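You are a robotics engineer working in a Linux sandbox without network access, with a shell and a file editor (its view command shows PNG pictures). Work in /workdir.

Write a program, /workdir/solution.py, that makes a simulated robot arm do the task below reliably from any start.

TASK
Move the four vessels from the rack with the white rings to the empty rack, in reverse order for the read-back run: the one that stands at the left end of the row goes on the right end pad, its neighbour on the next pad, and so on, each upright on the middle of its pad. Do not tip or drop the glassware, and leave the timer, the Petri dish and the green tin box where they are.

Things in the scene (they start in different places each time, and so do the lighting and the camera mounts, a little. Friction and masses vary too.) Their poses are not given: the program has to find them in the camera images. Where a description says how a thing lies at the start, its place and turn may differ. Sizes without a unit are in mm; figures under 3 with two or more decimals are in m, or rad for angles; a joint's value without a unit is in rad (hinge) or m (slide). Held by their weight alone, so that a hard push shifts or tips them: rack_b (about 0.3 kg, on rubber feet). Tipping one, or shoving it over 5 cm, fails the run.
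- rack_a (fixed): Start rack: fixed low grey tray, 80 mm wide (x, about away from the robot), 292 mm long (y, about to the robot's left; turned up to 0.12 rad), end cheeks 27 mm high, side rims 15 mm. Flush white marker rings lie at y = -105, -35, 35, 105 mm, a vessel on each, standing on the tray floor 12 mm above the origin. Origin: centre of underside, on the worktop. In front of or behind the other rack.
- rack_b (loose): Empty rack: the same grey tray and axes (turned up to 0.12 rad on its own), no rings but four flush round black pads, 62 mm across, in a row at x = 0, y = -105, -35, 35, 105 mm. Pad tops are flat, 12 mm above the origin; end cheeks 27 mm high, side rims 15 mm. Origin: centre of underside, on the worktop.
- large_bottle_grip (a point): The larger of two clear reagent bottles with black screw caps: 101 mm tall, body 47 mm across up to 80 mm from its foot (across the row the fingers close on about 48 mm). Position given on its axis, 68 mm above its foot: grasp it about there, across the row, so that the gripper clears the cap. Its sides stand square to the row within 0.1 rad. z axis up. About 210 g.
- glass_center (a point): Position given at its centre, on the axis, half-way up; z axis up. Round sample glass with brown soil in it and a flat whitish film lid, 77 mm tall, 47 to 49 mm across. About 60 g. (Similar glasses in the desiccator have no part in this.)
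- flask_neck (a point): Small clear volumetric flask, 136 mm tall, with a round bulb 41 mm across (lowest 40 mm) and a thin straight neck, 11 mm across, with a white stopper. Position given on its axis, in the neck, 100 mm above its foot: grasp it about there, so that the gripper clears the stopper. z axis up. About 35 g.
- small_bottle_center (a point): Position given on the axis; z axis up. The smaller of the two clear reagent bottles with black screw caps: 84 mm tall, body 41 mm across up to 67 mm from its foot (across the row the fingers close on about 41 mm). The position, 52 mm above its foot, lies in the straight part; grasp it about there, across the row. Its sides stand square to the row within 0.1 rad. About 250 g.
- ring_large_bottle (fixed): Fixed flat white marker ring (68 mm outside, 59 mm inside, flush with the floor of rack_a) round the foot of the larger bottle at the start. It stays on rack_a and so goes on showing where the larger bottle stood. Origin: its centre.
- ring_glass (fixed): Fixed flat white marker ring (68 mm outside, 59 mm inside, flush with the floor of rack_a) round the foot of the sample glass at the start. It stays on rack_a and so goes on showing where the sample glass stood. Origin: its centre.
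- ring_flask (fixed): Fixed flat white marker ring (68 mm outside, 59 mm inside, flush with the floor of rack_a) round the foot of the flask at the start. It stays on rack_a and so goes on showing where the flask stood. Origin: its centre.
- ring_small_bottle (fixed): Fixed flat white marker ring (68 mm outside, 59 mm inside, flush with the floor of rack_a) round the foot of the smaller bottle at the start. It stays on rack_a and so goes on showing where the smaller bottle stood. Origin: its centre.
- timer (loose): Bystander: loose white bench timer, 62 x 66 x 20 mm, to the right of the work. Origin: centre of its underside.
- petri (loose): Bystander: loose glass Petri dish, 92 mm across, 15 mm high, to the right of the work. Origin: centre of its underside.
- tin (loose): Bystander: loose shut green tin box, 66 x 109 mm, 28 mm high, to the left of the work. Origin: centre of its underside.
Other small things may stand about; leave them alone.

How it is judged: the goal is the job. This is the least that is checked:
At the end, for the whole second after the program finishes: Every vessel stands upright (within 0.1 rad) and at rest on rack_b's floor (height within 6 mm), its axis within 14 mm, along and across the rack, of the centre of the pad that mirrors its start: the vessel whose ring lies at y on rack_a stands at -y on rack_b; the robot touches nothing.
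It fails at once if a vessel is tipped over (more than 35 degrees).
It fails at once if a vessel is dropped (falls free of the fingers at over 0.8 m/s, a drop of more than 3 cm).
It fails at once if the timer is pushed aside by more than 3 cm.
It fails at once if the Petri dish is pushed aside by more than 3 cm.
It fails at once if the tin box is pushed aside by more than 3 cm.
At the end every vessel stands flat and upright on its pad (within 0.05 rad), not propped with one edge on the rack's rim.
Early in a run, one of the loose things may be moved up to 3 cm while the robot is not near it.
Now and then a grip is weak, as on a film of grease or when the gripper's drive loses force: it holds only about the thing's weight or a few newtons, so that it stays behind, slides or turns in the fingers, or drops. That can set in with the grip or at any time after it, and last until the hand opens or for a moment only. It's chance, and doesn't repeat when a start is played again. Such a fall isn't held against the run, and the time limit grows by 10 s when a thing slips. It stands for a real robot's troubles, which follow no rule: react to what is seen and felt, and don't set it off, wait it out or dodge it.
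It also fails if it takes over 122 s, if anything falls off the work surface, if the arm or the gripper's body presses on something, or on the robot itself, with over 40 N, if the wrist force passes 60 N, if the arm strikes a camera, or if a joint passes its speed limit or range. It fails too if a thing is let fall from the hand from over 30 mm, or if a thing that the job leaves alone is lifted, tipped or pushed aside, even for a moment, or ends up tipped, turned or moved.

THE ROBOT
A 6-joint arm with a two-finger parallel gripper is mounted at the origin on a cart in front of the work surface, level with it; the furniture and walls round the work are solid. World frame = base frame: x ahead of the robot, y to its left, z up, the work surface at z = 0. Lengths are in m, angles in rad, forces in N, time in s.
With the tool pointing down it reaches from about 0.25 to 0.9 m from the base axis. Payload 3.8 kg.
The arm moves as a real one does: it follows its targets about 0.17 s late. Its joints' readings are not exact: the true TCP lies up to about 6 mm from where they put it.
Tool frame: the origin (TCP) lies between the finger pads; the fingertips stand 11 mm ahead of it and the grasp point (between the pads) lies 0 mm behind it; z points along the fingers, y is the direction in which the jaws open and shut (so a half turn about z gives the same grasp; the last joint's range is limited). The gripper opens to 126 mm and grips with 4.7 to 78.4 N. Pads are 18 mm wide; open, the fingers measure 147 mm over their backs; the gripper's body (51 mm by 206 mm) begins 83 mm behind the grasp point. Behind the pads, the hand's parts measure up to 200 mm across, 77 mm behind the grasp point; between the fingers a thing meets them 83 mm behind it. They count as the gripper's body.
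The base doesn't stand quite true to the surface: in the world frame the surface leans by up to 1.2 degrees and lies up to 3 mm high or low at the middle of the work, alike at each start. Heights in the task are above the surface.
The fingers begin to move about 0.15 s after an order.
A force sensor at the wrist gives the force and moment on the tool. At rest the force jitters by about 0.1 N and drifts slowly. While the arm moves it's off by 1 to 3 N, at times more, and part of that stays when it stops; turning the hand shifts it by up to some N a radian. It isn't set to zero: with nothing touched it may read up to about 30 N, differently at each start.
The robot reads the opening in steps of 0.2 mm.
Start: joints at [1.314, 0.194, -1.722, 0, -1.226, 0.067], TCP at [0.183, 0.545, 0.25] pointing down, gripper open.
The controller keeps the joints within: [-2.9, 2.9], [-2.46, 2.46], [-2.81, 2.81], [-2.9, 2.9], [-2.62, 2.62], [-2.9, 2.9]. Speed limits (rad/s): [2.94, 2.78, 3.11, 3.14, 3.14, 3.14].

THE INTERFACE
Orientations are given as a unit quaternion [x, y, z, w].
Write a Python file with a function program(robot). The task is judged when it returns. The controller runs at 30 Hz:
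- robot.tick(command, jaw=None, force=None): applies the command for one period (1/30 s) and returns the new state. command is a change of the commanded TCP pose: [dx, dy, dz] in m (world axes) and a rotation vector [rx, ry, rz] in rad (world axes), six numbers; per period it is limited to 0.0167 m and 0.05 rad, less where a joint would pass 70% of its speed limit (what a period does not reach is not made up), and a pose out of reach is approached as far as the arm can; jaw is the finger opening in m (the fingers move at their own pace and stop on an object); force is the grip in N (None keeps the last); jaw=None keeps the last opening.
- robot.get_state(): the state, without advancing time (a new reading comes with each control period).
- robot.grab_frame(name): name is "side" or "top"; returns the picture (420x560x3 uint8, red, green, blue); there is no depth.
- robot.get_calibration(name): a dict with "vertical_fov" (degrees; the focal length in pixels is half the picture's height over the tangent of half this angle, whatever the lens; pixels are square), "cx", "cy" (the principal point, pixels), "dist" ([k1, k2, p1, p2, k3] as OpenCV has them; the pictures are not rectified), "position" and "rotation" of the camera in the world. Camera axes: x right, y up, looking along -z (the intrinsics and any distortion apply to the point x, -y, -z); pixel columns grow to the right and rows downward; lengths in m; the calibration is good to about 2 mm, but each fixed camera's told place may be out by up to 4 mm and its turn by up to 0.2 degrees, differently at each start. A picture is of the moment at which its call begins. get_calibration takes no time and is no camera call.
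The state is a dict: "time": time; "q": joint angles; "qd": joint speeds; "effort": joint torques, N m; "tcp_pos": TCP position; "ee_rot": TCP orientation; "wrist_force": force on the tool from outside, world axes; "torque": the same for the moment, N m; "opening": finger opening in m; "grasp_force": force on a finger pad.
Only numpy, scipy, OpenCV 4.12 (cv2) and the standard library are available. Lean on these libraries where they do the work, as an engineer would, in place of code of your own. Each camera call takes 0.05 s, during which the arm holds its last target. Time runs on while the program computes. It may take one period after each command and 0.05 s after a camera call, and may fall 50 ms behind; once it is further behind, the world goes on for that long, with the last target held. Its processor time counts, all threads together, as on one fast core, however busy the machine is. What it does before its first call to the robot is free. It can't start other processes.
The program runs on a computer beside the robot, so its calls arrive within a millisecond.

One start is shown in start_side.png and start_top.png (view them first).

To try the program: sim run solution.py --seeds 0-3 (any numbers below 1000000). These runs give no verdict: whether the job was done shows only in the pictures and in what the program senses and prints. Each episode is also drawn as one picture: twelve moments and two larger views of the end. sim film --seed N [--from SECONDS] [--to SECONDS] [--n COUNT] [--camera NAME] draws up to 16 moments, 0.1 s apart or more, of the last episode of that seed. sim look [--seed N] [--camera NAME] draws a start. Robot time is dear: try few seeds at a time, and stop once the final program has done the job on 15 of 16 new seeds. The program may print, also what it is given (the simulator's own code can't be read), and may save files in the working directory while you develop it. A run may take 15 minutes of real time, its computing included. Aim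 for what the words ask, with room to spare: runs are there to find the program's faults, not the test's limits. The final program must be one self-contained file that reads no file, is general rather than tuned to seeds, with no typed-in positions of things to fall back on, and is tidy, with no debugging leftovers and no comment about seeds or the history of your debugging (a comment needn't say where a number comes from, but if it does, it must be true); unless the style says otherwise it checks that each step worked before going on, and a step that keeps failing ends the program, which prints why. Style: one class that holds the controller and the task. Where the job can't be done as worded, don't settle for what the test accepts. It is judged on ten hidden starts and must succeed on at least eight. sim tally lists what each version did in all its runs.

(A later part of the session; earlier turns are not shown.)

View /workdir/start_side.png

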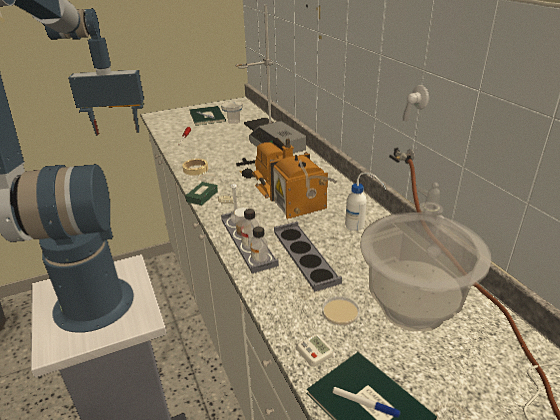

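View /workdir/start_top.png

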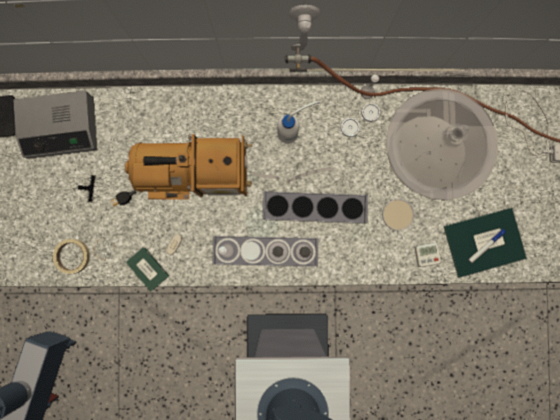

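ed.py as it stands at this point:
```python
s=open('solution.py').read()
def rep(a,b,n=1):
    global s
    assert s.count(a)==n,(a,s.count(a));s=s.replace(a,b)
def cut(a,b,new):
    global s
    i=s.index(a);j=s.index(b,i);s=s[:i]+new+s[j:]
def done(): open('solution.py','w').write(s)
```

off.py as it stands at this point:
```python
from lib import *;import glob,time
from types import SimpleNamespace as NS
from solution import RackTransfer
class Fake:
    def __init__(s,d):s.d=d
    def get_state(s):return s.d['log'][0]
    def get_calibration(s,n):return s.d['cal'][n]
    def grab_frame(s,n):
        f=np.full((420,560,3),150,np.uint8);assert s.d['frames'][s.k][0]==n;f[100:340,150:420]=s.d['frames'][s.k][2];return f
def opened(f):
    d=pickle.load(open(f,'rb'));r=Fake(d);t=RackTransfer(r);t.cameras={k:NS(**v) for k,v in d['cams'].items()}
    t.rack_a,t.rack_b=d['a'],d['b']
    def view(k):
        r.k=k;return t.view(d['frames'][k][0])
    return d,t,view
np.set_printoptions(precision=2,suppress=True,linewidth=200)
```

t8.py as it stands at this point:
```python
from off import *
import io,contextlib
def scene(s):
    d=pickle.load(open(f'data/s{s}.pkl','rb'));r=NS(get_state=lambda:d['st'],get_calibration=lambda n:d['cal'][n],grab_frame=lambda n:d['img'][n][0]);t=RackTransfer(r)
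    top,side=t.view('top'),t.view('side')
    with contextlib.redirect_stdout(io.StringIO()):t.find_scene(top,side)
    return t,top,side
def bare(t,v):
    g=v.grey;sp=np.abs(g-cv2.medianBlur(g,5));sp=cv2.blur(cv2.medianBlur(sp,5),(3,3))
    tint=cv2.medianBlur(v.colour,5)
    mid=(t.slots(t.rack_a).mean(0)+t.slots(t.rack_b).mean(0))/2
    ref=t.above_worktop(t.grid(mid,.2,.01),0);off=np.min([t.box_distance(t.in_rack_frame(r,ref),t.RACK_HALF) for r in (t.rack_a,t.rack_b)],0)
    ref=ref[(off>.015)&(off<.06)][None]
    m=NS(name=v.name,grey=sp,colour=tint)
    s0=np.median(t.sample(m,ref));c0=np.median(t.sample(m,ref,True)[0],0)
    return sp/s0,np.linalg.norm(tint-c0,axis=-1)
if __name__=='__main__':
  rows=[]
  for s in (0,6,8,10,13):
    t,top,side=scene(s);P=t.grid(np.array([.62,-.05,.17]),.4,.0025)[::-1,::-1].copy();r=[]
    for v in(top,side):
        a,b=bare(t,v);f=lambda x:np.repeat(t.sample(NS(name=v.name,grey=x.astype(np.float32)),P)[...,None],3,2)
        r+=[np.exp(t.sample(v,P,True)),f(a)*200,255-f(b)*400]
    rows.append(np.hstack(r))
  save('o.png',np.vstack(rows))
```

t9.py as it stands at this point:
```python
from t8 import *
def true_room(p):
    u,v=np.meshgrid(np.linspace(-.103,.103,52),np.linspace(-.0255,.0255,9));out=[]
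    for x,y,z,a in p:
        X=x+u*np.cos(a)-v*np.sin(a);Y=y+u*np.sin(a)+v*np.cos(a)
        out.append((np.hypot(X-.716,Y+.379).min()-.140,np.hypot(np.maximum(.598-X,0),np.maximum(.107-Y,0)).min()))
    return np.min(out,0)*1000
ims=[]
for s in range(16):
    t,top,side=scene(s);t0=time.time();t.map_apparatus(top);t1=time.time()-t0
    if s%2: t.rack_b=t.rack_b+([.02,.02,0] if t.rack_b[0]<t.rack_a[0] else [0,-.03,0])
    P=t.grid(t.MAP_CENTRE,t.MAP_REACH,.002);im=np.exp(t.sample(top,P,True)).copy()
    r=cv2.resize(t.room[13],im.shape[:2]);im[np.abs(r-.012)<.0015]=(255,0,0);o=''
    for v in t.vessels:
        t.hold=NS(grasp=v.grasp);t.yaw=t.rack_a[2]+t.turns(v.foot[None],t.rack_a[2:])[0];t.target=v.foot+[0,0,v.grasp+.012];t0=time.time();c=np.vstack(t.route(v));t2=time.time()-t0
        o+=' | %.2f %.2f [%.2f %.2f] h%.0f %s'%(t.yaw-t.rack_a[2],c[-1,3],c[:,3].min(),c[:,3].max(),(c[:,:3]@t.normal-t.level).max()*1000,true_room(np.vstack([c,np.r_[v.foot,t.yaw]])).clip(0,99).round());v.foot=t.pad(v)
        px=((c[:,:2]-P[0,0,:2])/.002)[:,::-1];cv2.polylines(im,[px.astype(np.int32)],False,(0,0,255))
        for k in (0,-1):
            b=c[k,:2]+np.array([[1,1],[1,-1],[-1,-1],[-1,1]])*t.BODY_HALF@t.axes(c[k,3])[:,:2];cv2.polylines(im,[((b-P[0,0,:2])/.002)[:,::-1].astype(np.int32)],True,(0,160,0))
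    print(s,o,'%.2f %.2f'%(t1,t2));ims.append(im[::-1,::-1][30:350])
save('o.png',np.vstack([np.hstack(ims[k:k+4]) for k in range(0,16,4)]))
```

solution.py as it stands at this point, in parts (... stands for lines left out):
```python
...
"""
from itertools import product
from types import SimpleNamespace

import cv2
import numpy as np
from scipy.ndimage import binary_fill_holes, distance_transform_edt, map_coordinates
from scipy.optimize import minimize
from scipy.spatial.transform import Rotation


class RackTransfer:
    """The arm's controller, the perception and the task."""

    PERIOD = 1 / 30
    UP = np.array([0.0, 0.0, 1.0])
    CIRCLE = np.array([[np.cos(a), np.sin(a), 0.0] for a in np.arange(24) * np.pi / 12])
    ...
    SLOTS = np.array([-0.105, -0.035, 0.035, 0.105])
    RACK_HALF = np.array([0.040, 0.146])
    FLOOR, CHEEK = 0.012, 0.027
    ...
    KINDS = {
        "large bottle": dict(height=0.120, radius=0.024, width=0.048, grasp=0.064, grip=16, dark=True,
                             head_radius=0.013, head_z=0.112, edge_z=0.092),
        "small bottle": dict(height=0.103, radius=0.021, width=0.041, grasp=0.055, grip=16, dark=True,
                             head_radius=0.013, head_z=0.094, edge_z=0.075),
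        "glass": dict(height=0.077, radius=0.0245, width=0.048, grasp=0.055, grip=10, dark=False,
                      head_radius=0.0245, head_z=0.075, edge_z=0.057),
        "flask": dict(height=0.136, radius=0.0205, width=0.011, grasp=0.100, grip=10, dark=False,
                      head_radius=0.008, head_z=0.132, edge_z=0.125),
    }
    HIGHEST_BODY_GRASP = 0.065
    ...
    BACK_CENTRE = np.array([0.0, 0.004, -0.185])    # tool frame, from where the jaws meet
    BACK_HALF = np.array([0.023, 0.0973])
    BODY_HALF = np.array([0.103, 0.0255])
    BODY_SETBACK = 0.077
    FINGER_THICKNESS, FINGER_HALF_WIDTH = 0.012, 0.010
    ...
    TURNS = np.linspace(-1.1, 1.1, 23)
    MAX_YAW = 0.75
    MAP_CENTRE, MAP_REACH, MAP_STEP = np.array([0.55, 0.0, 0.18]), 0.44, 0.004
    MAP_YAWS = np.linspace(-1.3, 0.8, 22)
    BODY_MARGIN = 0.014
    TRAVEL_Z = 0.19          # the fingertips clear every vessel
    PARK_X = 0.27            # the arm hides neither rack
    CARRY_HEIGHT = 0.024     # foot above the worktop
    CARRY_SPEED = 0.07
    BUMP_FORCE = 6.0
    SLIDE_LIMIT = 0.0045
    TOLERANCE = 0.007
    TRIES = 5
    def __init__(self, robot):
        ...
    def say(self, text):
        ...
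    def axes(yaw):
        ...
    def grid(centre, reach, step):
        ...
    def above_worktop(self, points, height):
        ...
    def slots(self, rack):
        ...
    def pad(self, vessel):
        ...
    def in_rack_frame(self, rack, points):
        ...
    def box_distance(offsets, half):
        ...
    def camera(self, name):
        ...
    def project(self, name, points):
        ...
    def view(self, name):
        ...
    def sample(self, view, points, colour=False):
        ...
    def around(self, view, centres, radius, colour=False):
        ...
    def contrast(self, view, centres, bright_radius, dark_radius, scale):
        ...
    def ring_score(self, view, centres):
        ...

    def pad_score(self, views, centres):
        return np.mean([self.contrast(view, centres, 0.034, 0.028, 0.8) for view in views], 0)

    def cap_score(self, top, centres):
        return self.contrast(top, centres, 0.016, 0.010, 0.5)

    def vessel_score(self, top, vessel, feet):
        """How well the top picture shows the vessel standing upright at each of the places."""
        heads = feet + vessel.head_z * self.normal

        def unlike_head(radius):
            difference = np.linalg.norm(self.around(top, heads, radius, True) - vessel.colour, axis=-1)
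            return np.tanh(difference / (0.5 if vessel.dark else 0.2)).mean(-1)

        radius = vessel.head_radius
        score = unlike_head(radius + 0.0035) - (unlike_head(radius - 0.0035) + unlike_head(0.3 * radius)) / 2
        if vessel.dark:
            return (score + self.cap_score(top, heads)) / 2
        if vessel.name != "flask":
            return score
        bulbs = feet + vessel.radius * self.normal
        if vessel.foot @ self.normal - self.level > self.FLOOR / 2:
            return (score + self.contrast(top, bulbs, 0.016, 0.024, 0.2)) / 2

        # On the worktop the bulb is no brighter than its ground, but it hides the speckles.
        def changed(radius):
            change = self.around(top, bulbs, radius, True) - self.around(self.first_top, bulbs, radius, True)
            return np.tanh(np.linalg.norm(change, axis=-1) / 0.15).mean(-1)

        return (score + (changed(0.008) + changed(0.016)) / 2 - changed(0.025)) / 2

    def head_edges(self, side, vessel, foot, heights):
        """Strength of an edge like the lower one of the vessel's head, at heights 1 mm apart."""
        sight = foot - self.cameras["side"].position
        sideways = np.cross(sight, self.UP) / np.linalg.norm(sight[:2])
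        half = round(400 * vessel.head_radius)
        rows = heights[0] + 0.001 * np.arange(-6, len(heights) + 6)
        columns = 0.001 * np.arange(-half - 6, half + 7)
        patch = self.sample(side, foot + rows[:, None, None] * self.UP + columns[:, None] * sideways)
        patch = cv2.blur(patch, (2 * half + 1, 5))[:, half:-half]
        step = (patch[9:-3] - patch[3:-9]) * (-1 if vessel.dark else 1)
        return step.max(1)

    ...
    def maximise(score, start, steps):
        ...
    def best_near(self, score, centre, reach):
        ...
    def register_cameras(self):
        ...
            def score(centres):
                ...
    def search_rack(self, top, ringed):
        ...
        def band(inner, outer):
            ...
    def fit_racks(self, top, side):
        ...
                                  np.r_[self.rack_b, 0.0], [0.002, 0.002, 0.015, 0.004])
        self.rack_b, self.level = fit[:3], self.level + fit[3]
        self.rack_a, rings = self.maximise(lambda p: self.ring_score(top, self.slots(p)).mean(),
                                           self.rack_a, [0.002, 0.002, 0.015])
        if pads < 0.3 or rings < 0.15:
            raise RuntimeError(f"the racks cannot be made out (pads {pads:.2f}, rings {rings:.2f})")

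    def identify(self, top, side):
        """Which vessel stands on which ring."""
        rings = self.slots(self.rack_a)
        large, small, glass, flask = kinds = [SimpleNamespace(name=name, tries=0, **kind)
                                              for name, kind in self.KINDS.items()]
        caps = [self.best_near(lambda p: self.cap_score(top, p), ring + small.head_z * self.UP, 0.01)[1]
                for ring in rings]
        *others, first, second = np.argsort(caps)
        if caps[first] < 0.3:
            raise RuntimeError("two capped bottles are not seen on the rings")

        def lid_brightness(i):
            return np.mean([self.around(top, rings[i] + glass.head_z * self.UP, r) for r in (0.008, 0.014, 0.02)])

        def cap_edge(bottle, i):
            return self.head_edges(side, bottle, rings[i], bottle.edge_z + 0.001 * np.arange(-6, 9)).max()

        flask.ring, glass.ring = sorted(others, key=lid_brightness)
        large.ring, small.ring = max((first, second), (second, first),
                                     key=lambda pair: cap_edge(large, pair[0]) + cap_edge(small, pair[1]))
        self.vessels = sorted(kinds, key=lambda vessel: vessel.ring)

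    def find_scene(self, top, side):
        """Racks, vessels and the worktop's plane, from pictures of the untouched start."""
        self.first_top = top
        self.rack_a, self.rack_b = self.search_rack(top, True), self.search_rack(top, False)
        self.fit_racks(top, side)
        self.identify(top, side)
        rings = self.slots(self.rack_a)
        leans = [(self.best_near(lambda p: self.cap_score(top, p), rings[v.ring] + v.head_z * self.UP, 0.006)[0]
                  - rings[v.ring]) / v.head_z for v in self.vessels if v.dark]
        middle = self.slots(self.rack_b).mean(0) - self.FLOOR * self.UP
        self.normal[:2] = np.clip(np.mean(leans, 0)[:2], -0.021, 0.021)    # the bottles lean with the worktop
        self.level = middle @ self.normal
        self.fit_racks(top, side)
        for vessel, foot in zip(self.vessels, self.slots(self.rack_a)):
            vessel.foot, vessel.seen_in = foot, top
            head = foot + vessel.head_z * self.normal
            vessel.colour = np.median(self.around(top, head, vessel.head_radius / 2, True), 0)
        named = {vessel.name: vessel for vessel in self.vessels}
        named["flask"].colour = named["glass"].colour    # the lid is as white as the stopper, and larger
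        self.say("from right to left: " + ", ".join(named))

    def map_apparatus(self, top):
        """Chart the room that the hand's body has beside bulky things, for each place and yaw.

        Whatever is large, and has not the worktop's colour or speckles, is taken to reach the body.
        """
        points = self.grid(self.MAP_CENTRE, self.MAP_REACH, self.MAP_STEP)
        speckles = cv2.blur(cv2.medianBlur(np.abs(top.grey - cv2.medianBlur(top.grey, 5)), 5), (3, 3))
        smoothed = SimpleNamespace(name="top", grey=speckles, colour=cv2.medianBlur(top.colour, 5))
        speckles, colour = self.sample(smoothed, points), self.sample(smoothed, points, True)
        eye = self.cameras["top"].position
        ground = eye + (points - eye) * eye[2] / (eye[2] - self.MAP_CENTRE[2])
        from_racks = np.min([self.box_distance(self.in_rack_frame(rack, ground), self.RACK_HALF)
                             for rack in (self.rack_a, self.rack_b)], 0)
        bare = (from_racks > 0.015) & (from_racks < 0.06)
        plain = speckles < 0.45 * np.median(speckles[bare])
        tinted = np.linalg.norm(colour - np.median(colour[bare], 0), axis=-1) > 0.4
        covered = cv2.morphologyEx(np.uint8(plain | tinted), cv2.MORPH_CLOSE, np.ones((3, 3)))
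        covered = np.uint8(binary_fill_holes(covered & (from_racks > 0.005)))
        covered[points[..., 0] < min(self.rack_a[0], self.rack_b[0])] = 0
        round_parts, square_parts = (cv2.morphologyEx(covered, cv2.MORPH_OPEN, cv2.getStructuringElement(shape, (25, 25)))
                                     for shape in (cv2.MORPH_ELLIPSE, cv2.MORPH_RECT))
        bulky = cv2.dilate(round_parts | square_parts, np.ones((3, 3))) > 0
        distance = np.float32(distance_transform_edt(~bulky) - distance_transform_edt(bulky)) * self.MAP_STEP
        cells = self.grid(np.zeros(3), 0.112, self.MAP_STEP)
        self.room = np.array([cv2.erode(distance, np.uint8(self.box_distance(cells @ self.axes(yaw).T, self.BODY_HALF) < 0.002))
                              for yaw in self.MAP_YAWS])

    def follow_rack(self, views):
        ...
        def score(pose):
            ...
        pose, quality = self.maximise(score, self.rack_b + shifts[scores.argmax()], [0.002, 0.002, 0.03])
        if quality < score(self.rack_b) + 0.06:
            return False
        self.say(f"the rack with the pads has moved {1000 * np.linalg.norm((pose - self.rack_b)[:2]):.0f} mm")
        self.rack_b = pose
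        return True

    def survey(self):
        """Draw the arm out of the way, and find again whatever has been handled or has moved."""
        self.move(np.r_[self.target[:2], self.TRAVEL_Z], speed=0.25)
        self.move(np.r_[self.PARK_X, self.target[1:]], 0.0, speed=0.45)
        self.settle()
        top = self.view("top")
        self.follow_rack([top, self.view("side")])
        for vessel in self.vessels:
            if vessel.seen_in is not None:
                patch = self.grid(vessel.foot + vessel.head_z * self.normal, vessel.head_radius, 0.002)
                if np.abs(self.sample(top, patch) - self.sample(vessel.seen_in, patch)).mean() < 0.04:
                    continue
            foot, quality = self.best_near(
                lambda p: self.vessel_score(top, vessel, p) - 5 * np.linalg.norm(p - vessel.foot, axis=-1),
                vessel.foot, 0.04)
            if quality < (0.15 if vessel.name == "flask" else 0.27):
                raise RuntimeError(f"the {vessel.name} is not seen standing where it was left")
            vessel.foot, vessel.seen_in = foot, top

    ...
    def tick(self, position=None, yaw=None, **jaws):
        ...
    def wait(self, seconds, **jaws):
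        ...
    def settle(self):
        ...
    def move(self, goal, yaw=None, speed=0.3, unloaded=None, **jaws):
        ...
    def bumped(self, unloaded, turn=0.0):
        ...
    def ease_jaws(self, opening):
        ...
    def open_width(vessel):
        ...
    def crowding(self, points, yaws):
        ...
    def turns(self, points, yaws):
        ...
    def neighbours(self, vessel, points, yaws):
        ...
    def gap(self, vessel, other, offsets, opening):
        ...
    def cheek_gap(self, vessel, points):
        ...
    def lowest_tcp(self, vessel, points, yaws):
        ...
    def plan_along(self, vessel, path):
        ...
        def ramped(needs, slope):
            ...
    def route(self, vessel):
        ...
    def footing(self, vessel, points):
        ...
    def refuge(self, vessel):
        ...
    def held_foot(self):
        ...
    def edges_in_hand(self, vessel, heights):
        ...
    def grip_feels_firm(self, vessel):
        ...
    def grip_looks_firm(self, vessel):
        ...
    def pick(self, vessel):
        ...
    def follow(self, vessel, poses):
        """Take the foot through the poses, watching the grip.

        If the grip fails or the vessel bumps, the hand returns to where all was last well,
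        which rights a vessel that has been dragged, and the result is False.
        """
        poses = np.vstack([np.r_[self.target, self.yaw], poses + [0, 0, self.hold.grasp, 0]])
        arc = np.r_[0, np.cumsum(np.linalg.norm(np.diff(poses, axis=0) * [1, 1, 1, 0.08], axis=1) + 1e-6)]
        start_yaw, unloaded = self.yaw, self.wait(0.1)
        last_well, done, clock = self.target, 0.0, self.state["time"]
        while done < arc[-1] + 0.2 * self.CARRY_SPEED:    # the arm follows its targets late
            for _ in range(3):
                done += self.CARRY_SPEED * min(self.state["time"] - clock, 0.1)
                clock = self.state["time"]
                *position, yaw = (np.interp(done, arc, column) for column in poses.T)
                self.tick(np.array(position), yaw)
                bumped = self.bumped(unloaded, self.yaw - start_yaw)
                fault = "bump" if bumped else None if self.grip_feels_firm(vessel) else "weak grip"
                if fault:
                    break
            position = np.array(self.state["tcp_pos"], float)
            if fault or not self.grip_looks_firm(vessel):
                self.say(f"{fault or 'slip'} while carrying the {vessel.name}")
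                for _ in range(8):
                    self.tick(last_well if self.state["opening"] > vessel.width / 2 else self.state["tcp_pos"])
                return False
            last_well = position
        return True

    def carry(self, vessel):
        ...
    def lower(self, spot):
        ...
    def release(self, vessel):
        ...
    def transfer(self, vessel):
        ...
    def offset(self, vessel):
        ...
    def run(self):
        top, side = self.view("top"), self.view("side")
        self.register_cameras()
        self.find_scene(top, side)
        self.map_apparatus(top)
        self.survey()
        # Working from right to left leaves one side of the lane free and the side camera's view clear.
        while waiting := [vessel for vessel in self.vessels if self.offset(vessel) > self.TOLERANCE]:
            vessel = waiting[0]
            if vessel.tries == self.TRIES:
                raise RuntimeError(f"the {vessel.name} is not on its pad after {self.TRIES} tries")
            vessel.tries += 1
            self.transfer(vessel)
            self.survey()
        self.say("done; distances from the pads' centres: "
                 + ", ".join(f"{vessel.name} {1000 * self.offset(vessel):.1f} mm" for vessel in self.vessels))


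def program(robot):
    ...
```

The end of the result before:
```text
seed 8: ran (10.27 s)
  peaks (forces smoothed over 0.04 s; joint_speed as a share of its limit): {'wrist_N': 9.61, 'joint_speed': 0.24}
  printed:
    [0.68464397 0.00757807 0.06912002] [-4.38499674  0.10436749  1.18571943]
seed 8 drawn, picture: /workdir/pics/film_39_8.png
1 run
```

```bash
cd /workdir; python3 - <<'E'
from ed import *
rep('''        bulky = cv2.dilate(round_parts | square_parts, np.ones((3, 3))) > 0
''','''        tint = self.sample(smoothed, points - 0.04 * self.UP, True) - np.median(colour[bare], 0)
        spout = cv2.erode(np.uint8(tint[..., 2] - tint[..., 0] > 0.5), np.ones((4, 4)))
        bulky = (cv2.dilate(round_parts | square_parts, np.ones((3, 3))) | spout) > 0
''')
rep('''is taken to reach the body.
''','''is taken to reach the body;
        so is the wash bottle's spout, which rises from the middle of a blue cap a little lower down.
''')
done()
s=open('t9.py').read().replace("np.maximum(.107-Y,0)).min()))","np.maximum(.107-Y,0)).min(),np.hypot(X-.787,Y-.007).min()-.003))").replace("    if s%2: t","    if s in(0,6,10,15):t.rack_b=t.rack_b+[.03,0,0]\n    elif s%2: t")
open('t9.py','w').write(s)
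E
python3 t9.py | grep -E "^(0|6|9|10|12|13|15) "
cat solution.py spy.py h4.py > dev.py; time sim run dev.py --seeds 8,12,15,6
```

```text
0  | 0.00 -0.04 [-0.04 0.04] h24 [99. 55. 28.] | 0.00 -0.04 [-0.04 0.04] h24 [99. 46. 42.] | 0.00 -0.04 [-0.04 0.04] h24 [95. 14. 99.] | 0.00 -0.04 [-0.38 0.04] h24 [25. 16. 99.] 0.17 0.18
6  | 0.00 0.06 [-0.04 0.06] h24 [99. 22. 22.] | 0.00 -0.24 [-0.24 -0.03] h24 [99. 75. 18.] | 0.00 -0.04 [-0.04 -0.03] h24 [99. 80. 70.] | 0.00 -0.04 [-0.04 -0.03] h24 [55. 30. 99.] 0.16 0.18
9  | 0.00 0.11 [0.06 0.11] h36 [36. 19. 99.] | 0.00 0.11 [0.06 0.11] h24 [99. 89. 96.] | 0.00 0.11 [0.06 0.11] h24 [99. 99. 51.] | 0.00 0.11 [0.06 0.11] h24 [71. 47. 50.] 0.12 0.11
10  | 0.00 0.08 [-0.09 0.08] h24 [69. 22. 34.] | 0.00 0.08 [-0.09 0.08] h24 [99. 92. 21.] | 0.00 0.08 [-0.09 0.08] h24 [99. 99. 62.] | 0.00 0.08 [-0.09 0.08] h24 [55. 99. 99.] 0.13 0.11
12  | 0.00 -1.02 [-1.19 -0.08] h24 [40. 21. 99.] | 0.00 -0.45 [-0.69 -0.08] h24 [99. 20. 88.] | 0.00 -0.09 [-0.09 -0.08] h24 [99. 50. 21.] | 0.20 -0.09 [-0.09 0.12] h24 [99. 28. 20.] 0.12 0.12
13  | 0.00 -1.22 [-1.22 -0.06] h24 [44. 16. 99.] | 0.00 -0.75 [-1.01 -0.06] h24 [99. 14. 81.] | 0.00 -0.12 [-0.12 -0.06] h24 [99. 39. 12.] | 0.20 -0.12 [-0.12 0.14] h24 [99. 23. 18.] 0.11 0.09
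15  | 0.00 0.06 [-0.11 0.06] h24 [99. 22. 25.] | 0.00 -0.24 [-0.24 -0.05] h24 [99. 25. 20.] | 0.00 -0.04 [-0.71 -0.04] h24 [99. 20. 69.] | -0.60 -0.04 [-1.00 -0.04] h24 [55. 23. 99.] 0.12 0.12
seed 8: ran (58.83 s, 0.08 s of it while the program computed)
  peaks (forces smoothed over 0.04 s; joint_speed as a share of its limit): {'wrist_N': 22.45, 'joint_speed': 0.39}
  printed:
    [  3.1 s] from right to left: large bottle, glass, flask, small bottle
    [  4.9 s] the rack with the pads has moved 16 mm
    [ 13.8 s]   touch 1.7 mm, peak 15.0 N, on tray
    [ 16.8 s]   large bottle found at [ 0.  -0.5]
    [ 25.5 s]   touch 2.1 mm, peak 15.9 N, on tray
    [ 28.5 s]   glass found at [1.5 0. ]
    [ 38.4 s]   touch 3.0 mm, peak 13.0 N, on tray
    [ 41.3 s]   flask found at [0.5 1. ]
    [ 54.4 s]   touch 4.7 mm, peak 18.1 N, on tray
    [ 57.4 s]   small bottle found at [0.5 2. ]
    [ 57.4 s] done; distances from the pads' centres: large bottle 0.5 mm, glass 1.5 mm, flask 1.1 mm, small bottle 2.1 mm
    data/r_4435657.pkl
seed 12: ran (66.68 s, 0.08 s of it while the program computed)
  peaks (forces smoothed over 0.04 s; joint_speed as a share of its limit): {'wrist_N': 14.61, 'joint_speed': 0.41}
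  printed:
    [  3.1 s] from right to left: large bottle, glass, flask, small bottle
    [  5.0 s] the rack with the pads has moved 16 mm
    [ 19.6 s]   touch -1.1 mm, peak 13.4 N, on tray
    [ 22.9 s]   large bottle found at [-1.5 -1.5]
    [ 35.9 s]   touch -1.1 mm, peak 15.6 N, on tray
    [ 38.6 s]   glass found at [-1.  -0.5]
    [ 49.4 s]   touch -1.8 mm, peak 11.7 N, on tray
    [ 51.9 s]   flask found at [-0.5 -0.5]
    [ 62.8 s]   touch -0.8 mm, peak 15.2 N, on tray
    [ 65.3 s]   small bottle found at [-0.5  0.5]
    [ 65.3 s] done; distances from the pads' centres: large bottle 2.1 mm, glass 1.1 mm, flask 0.7 mm, small bottle 0.7 mm
    data/r_4509562.pkl
seed 15: ran (57.34 s, 0.14 s of it while the program computed)
  peaks (forces smoothed over 0.04 s; joint_speed as a share of its limit): {'wrist_N': 19.5, 'joint_speed': 0.39}
  printed:
    [  3.1 s] from right to left: flask, large bottle, small bottle, glass
    [  4.9 s] the rack with the pads has moved 28 mm
    [ 12.7 s] slip while carrying the flask
    [ 14.6 s]   touch 2.3 mm, peak 7.0 N, on tray
    [ 17.8 s]   flask found at [1.  2.5]
    [ 25.0 s]   touch -0.5 mm, peak 7.7 N, on tray
    [ 28.2 s]   flask found at [ 0.5 -0.5]
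    [ 37.6 s]   touch 3.4 mm, peak 4.2 N, on tray
    [ 40.9 s]   large bottle found at [1.5 2. ]
    [ 52.6 s]   touch 3.1 mm, peak 3.7 N, on tray
    [ 55.9 s] STOPPED the small bottle is not seen standing where it was left
    data/r_4469808.pkl
seed 6: ran (62.84 s, 0.16 s of it while the program computed)
  peaks (forces smoothed over 0.04 s; joint_speed as a share of its limit): {'wrist_N': 21.17, 'joint_speed': 0.38}
  printed:
    [  3.2 s] from right to left: large bottle, glass, small bottle, flask
    [  5.0 s] the rack with the pads has moved 24 mm
    [ 16.4 s]   touch 2.5 mm, peak 13.4 N, on tray
    [ 19.7 s]   large bottle found at [0.5 0. ]
    [ 29.8 s]   touch 1.6 mm, peak 13.3 N, on tray
    [ 33.2 s]   glass found at [2. 0.]
    [ 43.3 s]   touch 1.5 mm, peak 13.3 N, on tray
    [ 46.7 s]   small bottle found at [2.5 1.5]
    [ 58.1 s]   touch 0.7 mm, peak 8.0 N, on tray
    [ 61.4 s]   flask found at [2.  1.5]
    [ 61.4 s] done; distances from the pads' centres: large bottle 0.5 mm, glass 2.0 mm, small bottle 2.9 mm, flask 2.5 mm
    data/r_4521380.pkl
seed 6 drawn, picture: /workdir/pics/film_43_6.png
seed 8 drawn, picture: /workdir/pics/film_43_8.png
seed 12 drawn, picture: /workdir/pics/film_43_12.png
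seed 15 drawn, picture: /workdir/pics/film_43_15.png
4 run

real	4m36.689s
user	0m0.074s
sys	0m0.015s
```

```bash
cd /workdir; cat > strip.py <<'E'
from off import *
import sys
d,t,view=opened(sys.argv[1]);t0,t1=map(float,sys.argv[2:4]);ims=[]
for k,(n,st,f) in enumerate(d['frames']):
    if t0<=st['time']<=t1:
        x,y=np.round(t.project(n,st['tcp_pos'])-[150,100]).astype(int);g=cv2.copyMakeBorder(f,60,60,60,60,0)
        if st['tcp_pos'][2]>.18: o=cv2.resize(f[50:220,60:230] ,(320,320),interpolation=cv2.INTER_CUBIC)
        elif n=='side': o=cv2.resize(g[y+35:y+99,x+28:x+92],None,fx=5,fy=5,interpolation=cv2.INTER_CUBIC)
        else: continue
        cv2.putText(o,'%.2f gf%.1f'%(st['time'],st['grasp_force']),(0,14),0,.55,(0,255,0),2);ims.append(o)
ims=ims[-24:];ims+=[ims[0]*0]*(-len(ims)%6)
save(sys.argv[4] if len(sys.argv)>4 else 'o.png',np.vstack([np.hstack(ims[k:k+6]) for k in range(0,len(ims),6)]))
E
python3 strip.py data/r_4469808.pkl 9 13; python3 strip.py data/r_4469808.pkl 50.5 57 o2.png
```

View /workdir/o.png

View /workdir/o2.png

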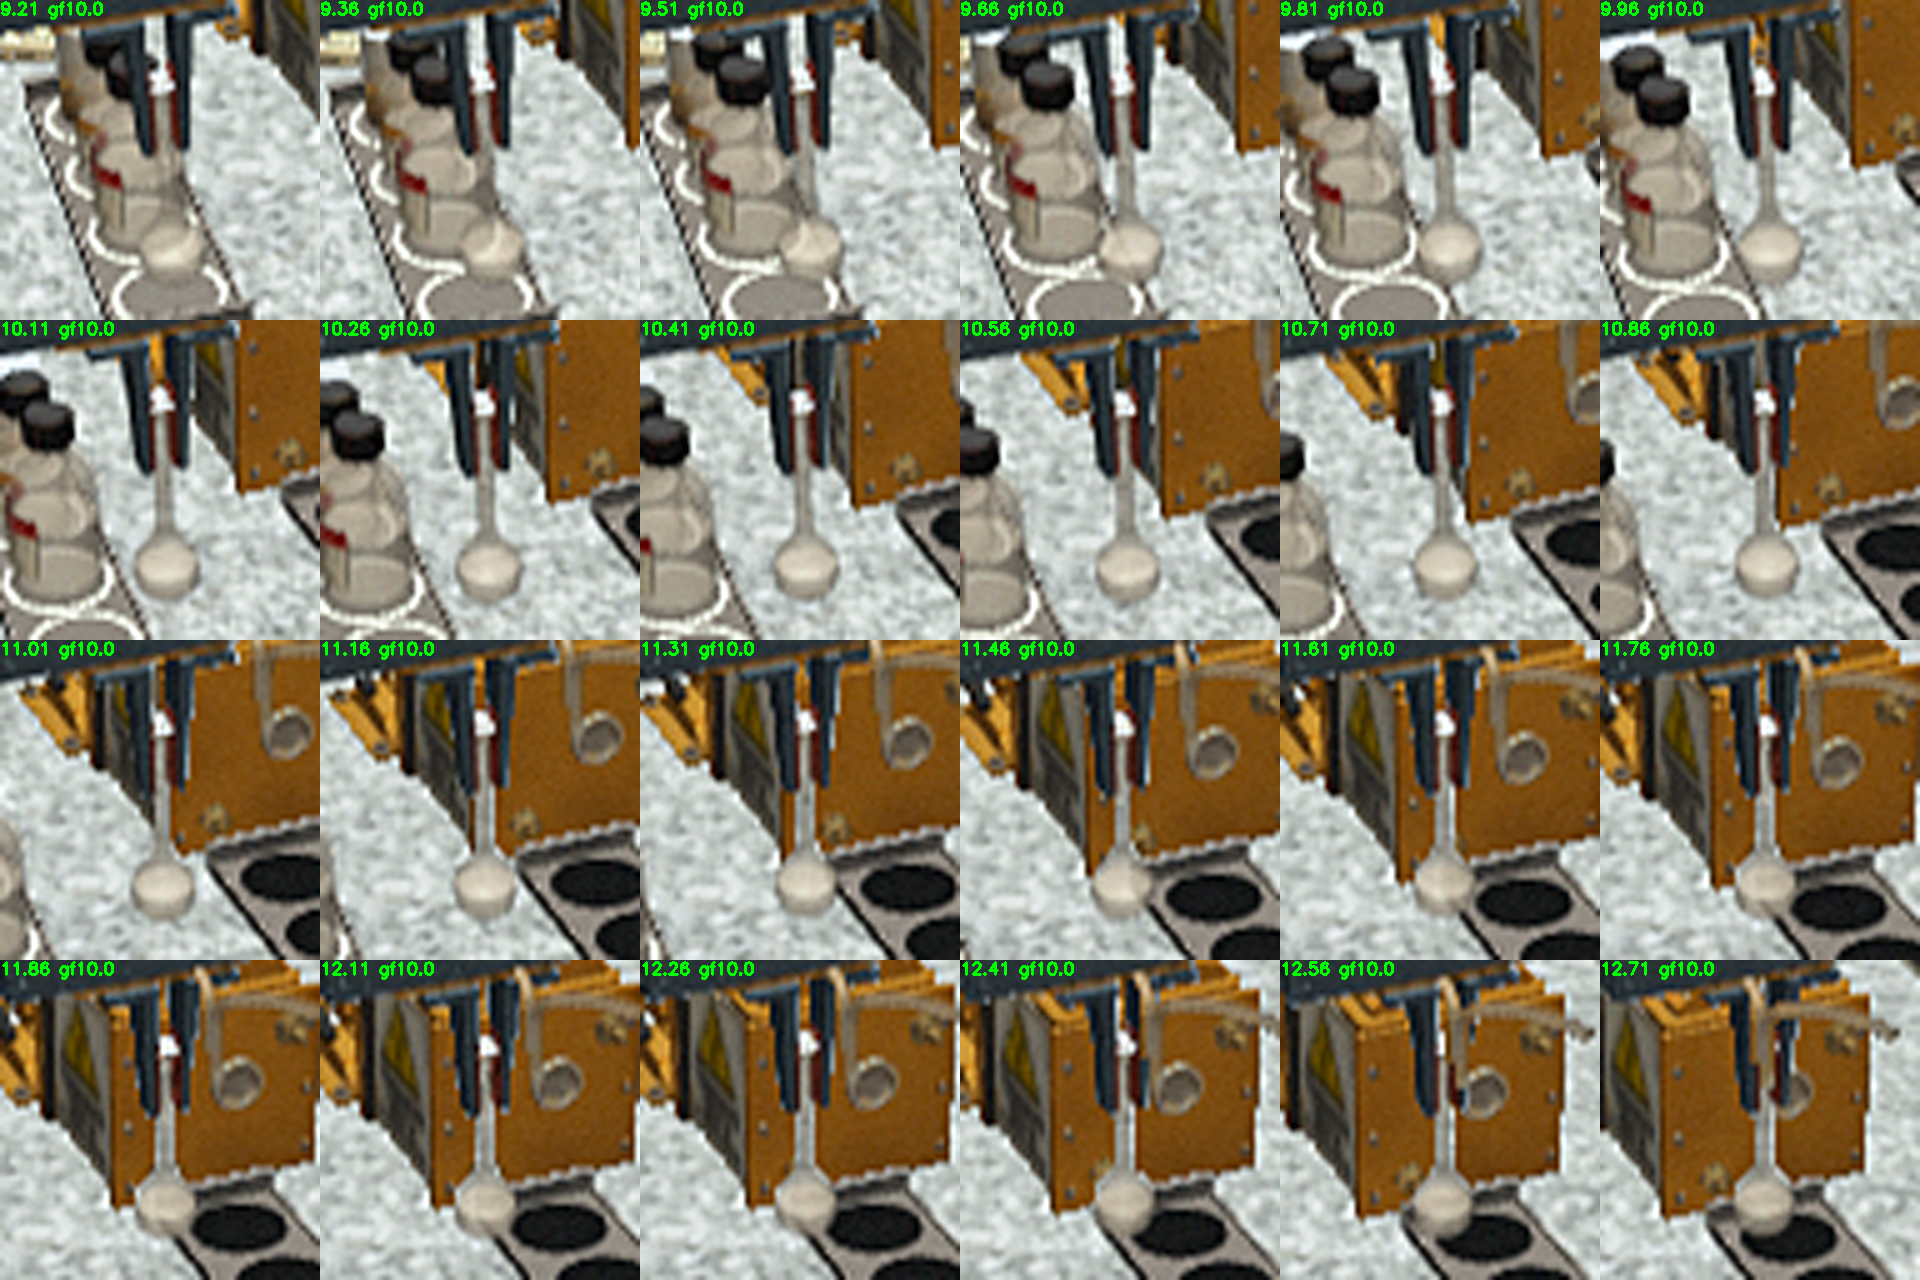

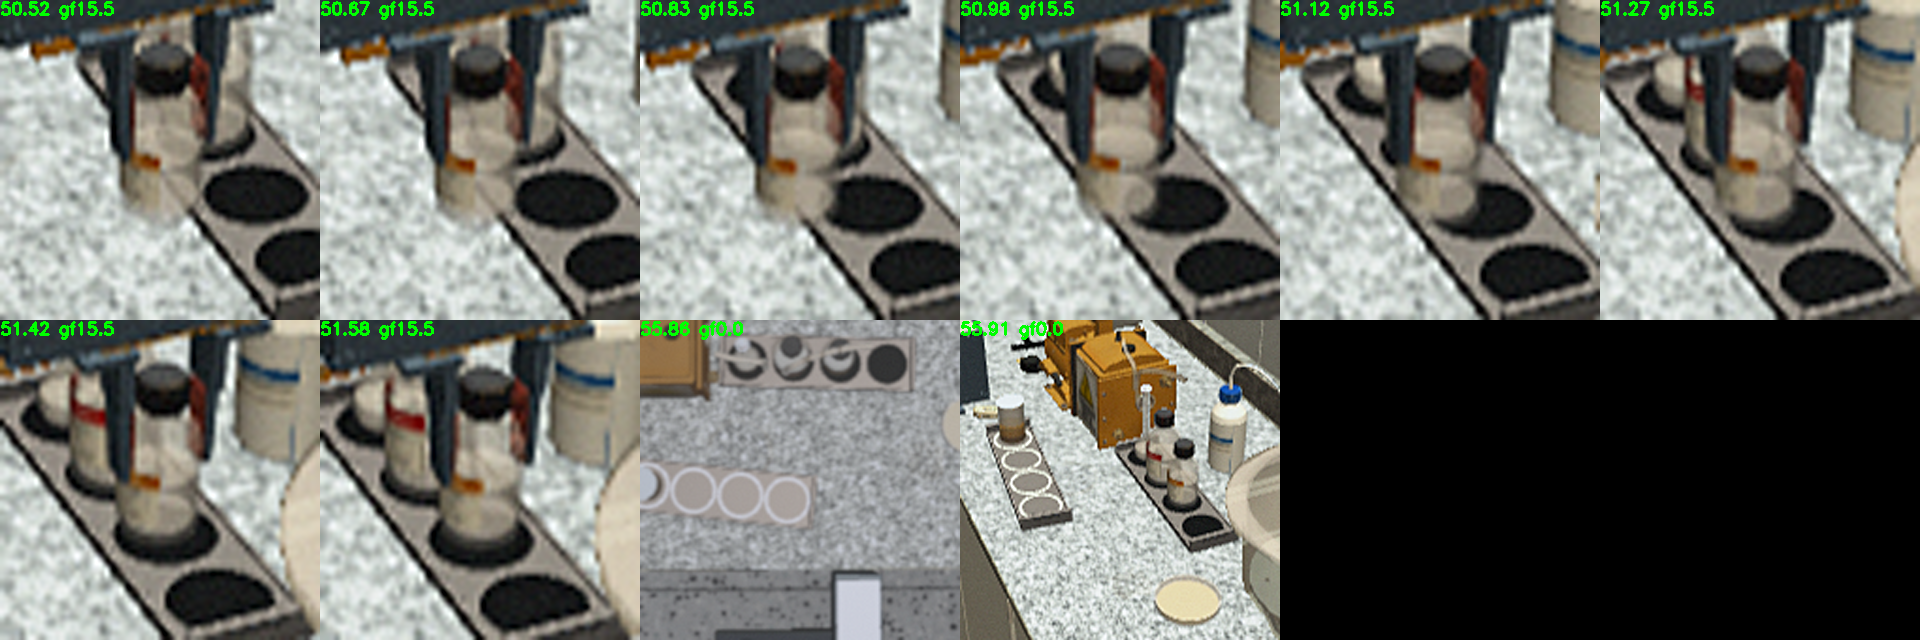

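```bash
cd /workdir; python3 - <<'E'
from ed import *
rep("import minimize","import linear_sum_assignment, minimize")
rep("def vessel_score(self, top, vessel, feet):","def top_score(self, top, vessel, feet):")
rep('''    def head_edges(self, side, vessel, foot, heights):
        """Strength of an edge like the lower one of the vessel's head, at heights 1 mm apart."""
        sight = foot - self.cameras["side"].position
        sideways = np.cross(sight, self.UP) / np.linalg.norm(sight[:2])
''','''    def sideways(self, point):
        """The level direction that runs across the side picture at the point."""
        sight = point - self.cameras["side"].position
        return np.cross(sight, self.UP) / np.linalg.norm(sight[:2])

    def side_score(self, side, vessel, feet):
        """How well the side picture shows the lower edge of the vessel's head above each of the places."""
        across = vessel.head_radius * np.linspace(-0.6, 0.6, 5)[:, None] * self.sideways(feet[0])
        edge = feet[:, None] + vessel.edge_z * self.normal + across
        step = self.sample(side, edge + 0.005 * self.UP) - self.sample(side, edge - 0.005 * self.UP)
        return np.tanh(step / (-0.4 if vessel.dark else 0.3)).mean(-1)

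    def head_edges(self, side, vessel, foot, heights):
        """Strength of an edge like the lower one of the vessel's head, at heights 1 mm apart."""
''')
rep("columns[:, None] * sideways)","columns[:, None] * self.sideways(foot))")
cut('    def identify(','    def find_scene','''    def identify(self, top, side):
        """Which vessel stands on which ring."""
        rings = self.slots(self.rack_a)
        vessels = [SimpleNamespace(name=name, tries=0, alarms=[], **kind) for name, kind in self.KINDS.items()]
        scores = np.zeros((4, 4))    # the flask, the hardest to see, takes the ring that is left
        for row, vessel in zip(scores, vessels):
            heads = rings + vessel.head_z * self.UP
            if vessel.dark:
                row += [self.best_near(lambda p: self.cap_score(top, p), head, 0.008)[1] for head in heads]
                row += [self.best_near(lambda p: self.side_score(side, vessel, p), ring, 0.004)[1] for ring in rings]
            elif vessel.name == "glass":
                row += 3 * np.mean([self.around(top, heads, r).mean(-1) for r in (0.008, 0.014, 0.02)], 0)
        for vessel, row, ring in zip(vessels, scores, linear_sum_assignment(scores, maximize=True)[1]):
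            if vessel.dark and row[ring] < 0.5:
                raise RuntimeError(f"the {vessel.name} is not seen on any ring")
            vessel.ring = ring
        self.vessels = sorted(vessels, key=lambda vessel: vessel.ring)

    def measure_lean(self, top):
        """The worktop's normal, from how far the bottles' caps lie off the centres of their rings."""
        leans, weights = [], []
        for vessel, ring in zip(self.vessels, self.slots(self.rack_a)):
            if vessel.dark:
                cap, quality = self.best_near(lambda p: self.cap_score(top, p), ring + vessel.head_z * self.UP, 0.006)
                leans.append((cap - ring)[:2] / vessel.head_z)
                weights.append(quality ** 4)
        middle = self.slots(self.rack_b).mean(0) - self.FLOOR * self.UP
        self.normal[:2] = np.clip(np.average(leans, 0, weights), -0.021, 0.021)
        self.level = middle @ self.normal

''')
cut('''        rings = self.slots(self.rack_a)
        leans = [(''','        self.fit_racks(top, side)\n        for','        self.measure_lean(top)\n')
rep('''            head = foot + vessel.head_z * self.normal
            vessel.colour = np.median(self.around(top, head, vessel.head_radius / 2, True), 0)
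''','''            head = self.grid(foot + vessel.head_z * self.normal, vessel.head_radius / 2, 0.002)
            vessel.colour = np.percentile(self.sample(top, head, True), 30 if vessel.dark else 70, (0, 1))
''')
rep('''        top = self.view("top")
        self.follow_rack([top, self.view("side")])
''','''        top, side = self.view("top"), self.view("side")
        self.follow_rack([top, side])
''')
cut('            foot, quality = self.best_near(\n','                raise RuntimeError(f"the {vessel.name} is not seen standing','''            foot, quality = self.locate(top, side, vessel)
            if quality < (0.25 if vessel.name == "flask" else 0.35):
''')
rep('''    def survey(self):''','''    def locate(self, top, side, vessel):
        """The vessel's place, the nearer to where it was left the likelier, and how sure that is."""
        def score(feet):
            return (self.top_score(top, vessel, feet) + 0.3 * self.side_score(side, vessel, feet)
                    - 5 * np.linalg.norm(feet - vessel.foot, axis=-1))

        return self.best_near(score, vessel.foot, 0.04)

    def survey(self):''')
rep('''            if fault or not self.grip_looks_firm(vessel):
                self.say(f"{fault or 'slip'} while carrying the {vessel.name}")
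''','''            if not fault and not self.grip_looks_firm(vessel):
                # A second alarm at one place comes from something that blocks the view there.
                if all(np.linalg.norm(position - earlier) > 0.025 for earlier in vessel.alarms):
                    fault = "slip"
                vessel.alarms.append(position)
            if fault:
                self.say(f"{fault} while carrying the {vessel.name}")
''')
rep('''                    fault = "slip"
                vessel.alarms.append(position)''','''                    fault = "slip"
                    vessel.alarms.append(position)''')
done()
E
cat > t10.py <<'E'
from t8 import *
import copy
for s in range(16):
    t,top,side=scene(s);o=''
    for v in t.vessels:
        f,q=t.locate(top,side,v);o+=' | %s %s %.2f'%(v.name[:5],((f-v.foot)[:2]*1000).round(),q)
    print(s,t.normal[:2]*1000,o)
for f in sorted(glob.glob('data/r_*')):
    d,t,view=opened(f);print(f)
    with contextlib.redirect_stdout(io.StringIO()):t.find_scene(view(0),view(1))
    t.rack_b=d['b']
    ks=[k for k,(n,st,_) in enumerate(d['frames']) if n=='top' and st['tcp_pos'][0]<.29 and k>1]
    for k,label in((ks[0],'empty pads'),(ks[-1],'full pads'),(ks[-1],'empty rings')):
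        o=''
        for v,ring in zip(t.vessels,t.slots(t.rack_a)):
            v.foot=t.pad(v) if 'pads' in label else ring;p,q=t.locate(view(k),view(k+1),v);o+=' | %s %s %.2f'%(v.name[:5],((p-v.foot)[:2]*1000).round(),q)
        print('  ',label,o)
    # tracker replay
    res={}
    for k,(n,st,_) in enumerate(d['frames']):
        if n=='side' and st['grasp_force']>5:
            w=st['opening'];v=[x for x in t.vessels if x.name==('flask' if w<.02 else 'small bottle' if w<.044 else 'large bottle' if st['grasp_force']>13 else 'glass')][0]
            foot=st['tcp_pos']-[0,0,v.grasp]
            if v.name not in res:
                h=v.edge_z+.001*np.arange(-10,11);e=t.head_edges(view(k),v,foot,h);res[v.name]=[h[e.argmax()],e.max(),[]]
            z0,e0,L=res[v.name];sl=.001*np.arange(-30,9);e=t.head_edges(view(k),v,foot,z0+sl);ip=e[abs(sl)<.0045].max();L.append((ip,ip/e0,e[abs(sl)>.008].max(),e[abs(sl)>.008].max()/ip));res[v.name][1]=ip
    print('   track',' '.join('%s z%.0f min %.2f ratio %.2f rival %.2f/%.2f;'%(n[:5],(r[0]-t.KINDS[n]['edge_z'])*1000,*np.min(r[2],0)[:2],*np.max(r[2],0)[2:]) for n,r in res.items()))
E
python3 t10.py
```

```text
0 [12.04 -6.81]  | flask [-1.  1.] 0.94 | glass [3. 4.] 0.93 | small [-0.  1.] 1.09 | large [0. 0.] 1.09
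1 [ 16.61 -14.44]  | glass [ 1. -1.] 1.07 | large [1. 0.] 1.05 | small [ 2. -1.] 0.95 | flask [1. 1.] 0.87
2 [ 16.99 -12.14]  | flask [0. 2.] 0.94 | large [-0.  1.] 1.14 | small [-0.  1.] 1.05 | glass [1. 5.] 1.02
3 [ 18.77 -10.88]  | large [0. 0.] 0.97 | small [ 0. -0.] 1.07 | glass [ 1. -0.] 1.04 | flask [-0.  1.] 0.76
4 [21.   -4.49]  | flask [-0. -0.] 0.86 | large [0. 0.] 1.20 | small [0. 0.] 1.20 | glass [-1.  3.] 0.91
5 [ 9.73 -7.23]  | flask [-0. -2.] 0.57 | small [ 0. -0.] 1.12 | glass [ 2. -1.] 1.04 | large [0. 0.] 1.15
6 [16.01 -6.1 ]  | large [-0.  1.] 1.12 | glass [7. 1.] 0.77 | small [ 1. -0.] 1.16 | flask [ 0. -0.] 0.78
7 [17.04 -4.93]  | glass [ 0. -0.] 1.11 | small [ 0. -1.] 1.11 | large [-0.  0.] 1.16 | flask [ 0. -0.] 0.81
8 [ 21.   -16.94]  | large [-0.  0.] 1.16 | glass [ 1. -3.] 0.79 | flask [-2.  1.] 0.43 | small [0. 0.] 1.15
9 [  9.97 -13.35]  | large [1. 1.] 1.02 | flask [-18.  42.] 0.39 | small [0. 0.] 1.09 | glass [2. 3.] 0.93
10 [14.2  -3.06]  | small [0. 0.] 0.89 | glass [-1. -1.] 0.95 | large [0. 0.] 1.10 | flask [-0. -1.] 0.71
11 [19.53 -7.41]  | small [ 1. -1.] 1.04 | large [0. 1.] 1.08 | flask [ 1. -0.] 0.90 | glass [2. 0.] 1.10
12 [ 15.81 -12.85]  | large [ 1. -0.] 1.03 | glass [1. 2.] 0.84 | flask [ 0. -1.] 0.60 | small [0. 0.] 1.08
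13 [-2.5  -2.57]  | large [ 1. -1.] 0.90 | glass [ 2. -0.] 0.66 | flask [-0. -1.] 0.56 | small [0. 0.] 1.05
14 [ 21.   -16.42]  | large [ 1. -1.] 0.88 | flask [-0.  1.] 0.85 | glass [1. 2.] 1.04 | small [0. 1.] 1.05
15 [ 17.15 -14.02]  | flask [ 2. -1.] 0.49 | large [0. 0.] 1.18 | small [-1.  2.] 0.83 | glass [1. 1.] 1.04
data/r_4435657.pkl
   empty pads  | large [4. 0.] 0.49 | glass [6. 2.] 0.23 | flask [-29.  36.] 0.35 | small [ 8. 17.] 0.22
   full pads  | large [0. 0.] 1.07 | glass [2. 1.] 1.15 | flask [0. 1.] 1.06 | small [0. 2.] 0.82
   empty rings  | large [-20. -18.] 0.09 | glass [-23.  12.] 0.14 | flask [-20.  39.] 0.13 | small [3. 8.] 0.03
   track large z-3 min 0.87 ratio 0.88 rival 0.20/0.23; glass z0 min 0.65 ratio 0.92 rival 0.06/0.09; flask z-3 min 0.72 ratio 0.83 rival 0.15/0.19; small z-2 min 0.68 ratio 0.83 rival 0.28/0.42;
data/r_4463470.pkl
   empty pads  | small [-7. 23.] 0.14 | large [ 9. -4.] 0.43 | flask [34. 31.] 0.15 | glass [-1.  5.] 0.21
   full pads  | small [-2. -1.] 0.71 | large [-0.  1.] 0.91 | flask [2. 1.] 1.09 | glass [1. 1.] 1.08
   empty rings  | small [-6. -3.] 0.34 | large [-32.  42.] 0.32 | flask [42. 12.] 0.22 | glass [ -5. -27.] 0.19
   track small z-3 min 0.53 ratio 0.79 rival 0.29/0.52; large z-1 min 0.69 ratio 0.86 rival 0.24/0.30; flask z-3 min 0.54 ratio 0.78 rival 0.18/0.31; glass z2 min 0.41 ratio 0.88 rival 0.05/0.11;
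data/r_4469808.pkl
   empty pads  | flask [38. 18.] 0.28 | large [-4. -9.] 0.59 | small [-23.  19.] 0.28 | glass [ 0. -0.] 0.21
   full pads  | flask [ 1. -2.] 1.03 | large [1. 1.] 0.97 | small [2. 3.] 0.53 | glass [-2. -3.] 0.20
   empty rings  | flask [-25.  19.] 0.29 | large [-13. -15.] 0.23 | small [-0.  4.] 0.06 | glass [1. 2.] 0.86
   track flask z-2 min 0.43 ratio 0.48 rival 0.91/0.95; large z0 min 1.33 ratio 0.83 rival 0.22/0.14; small z1 min 1.14 ratio 0.81 rival 0.31/0.28;
data/r_4509562.pkl
   empty pads  | large [  4. -30.] 0.17 | glass [ 3. -1.] 0.28 | flask [ 0. -0.] 0.37 | small [-18.  10.] 0.40
   full pads  | large [-1. -1.] 1.05 | glass [-0.  1.] 0.87 | flask [-1.  0.] 1.03 | small [-0.  1.] 1.15
   empty rings  | large [-30. -12.] 0.13 | glass [-25.  27.] 0.24 | flask [-20.  -9.] 0.16 | small [-19. -16.] 0.25
   track large z2 min 0.74 ratio 0.65 rival 1.74/2.12; glass z4 min 0.69 ratio 0.86 rival 0.13/0.19; flask z1 min 0.93 ratio 0.80 rival 0.34/0.30;
data/r_4521380.pkl
   empty pads  | large [-4.  3.] 0.15 | glass [-14.   2.] 0.22 | small [-2. -6.] 0.43 | flask [42. -4.] 0.20
   full pads  | large [0. 1.] 0.97 | glass [4. 1.] 1.02 | small [2. 1.] 0.84 | flask [2. 2.] 1.09
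   empty rings  | large [-16. -16.] 0.16 | glass [-17.  21.] 0.22 | small [-15.   2.] 0.31 | flask [  1. -38.] 0.20
   track large z-1 min 1.39 ratio 0.85 rival 0.23/0.15; glass z2 min 0.72 ratio 0.88 rival 0.07/0.09; small z1 min 1.14 ratio 0.72 rival 0.28/0.23; flask z0 min 0.67 ratio 0.76 rival 0.27/0.37;
data/r_4665952.pkl
   empty pads  | flask [-1. -0.] 0.23 | glass [-12.   7.] 0.22 | small [ 2. -0.] 0.33 | large [-7. -9.] 0.16
   full pads  | flask [-4. -0.] 0.86 | glass [2. 2.] 1.09 | small [2. 3.] 0.76 | large [0. 2.] 0.76
   empty rings  | flask [-15. -11.] 0.11 | glass [ 6. -7.] 0.18 | small [  7. -17.] 0.11 | large [-0.  2.] 0.13
   track flask z-2 min 0.65 ratio 0.85 rival 0.20/0.28; glass z4 min 0.64 ratio 0.91 rival 0.11/0.16; small z2 min 1.05 ratio 0.82 rival 0.26/0.23; large z2 min 0.96 ratio 0.76 rival 0.35/0.35;
data/r_4692012.pkl
   empty pads  | large [-14. -22.] 0.20 | glass [-2.  2.] 0.28 | flask [-42.  -0.] 0.38 | small [-16.   7.] 0.42
   full pads  | large [ 2. -3.] 0.99 | glass [ 3. -1.] 0.90 | flask [ 1. -0.] 1.00 | small [2. 1.] 0.99
   empty rings  | large [-38. -22.] 0.17 | glass [-32.  13.] 0.19 | flask [ -6. -21.] 0.23 | small [ 12. -37.] 0.12
   track large z-5 min 1.25 ratio 0.80 rival 0.18/0.13; glass z-1 min 0.53 ratio 0.88 rival 0.09/0.16; flask z-4 min 0.78 ratio 0.87 rival 0.26/0.31; small z-1 min 1.34 ratio 0.82 rival 0.21/0.15;
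```

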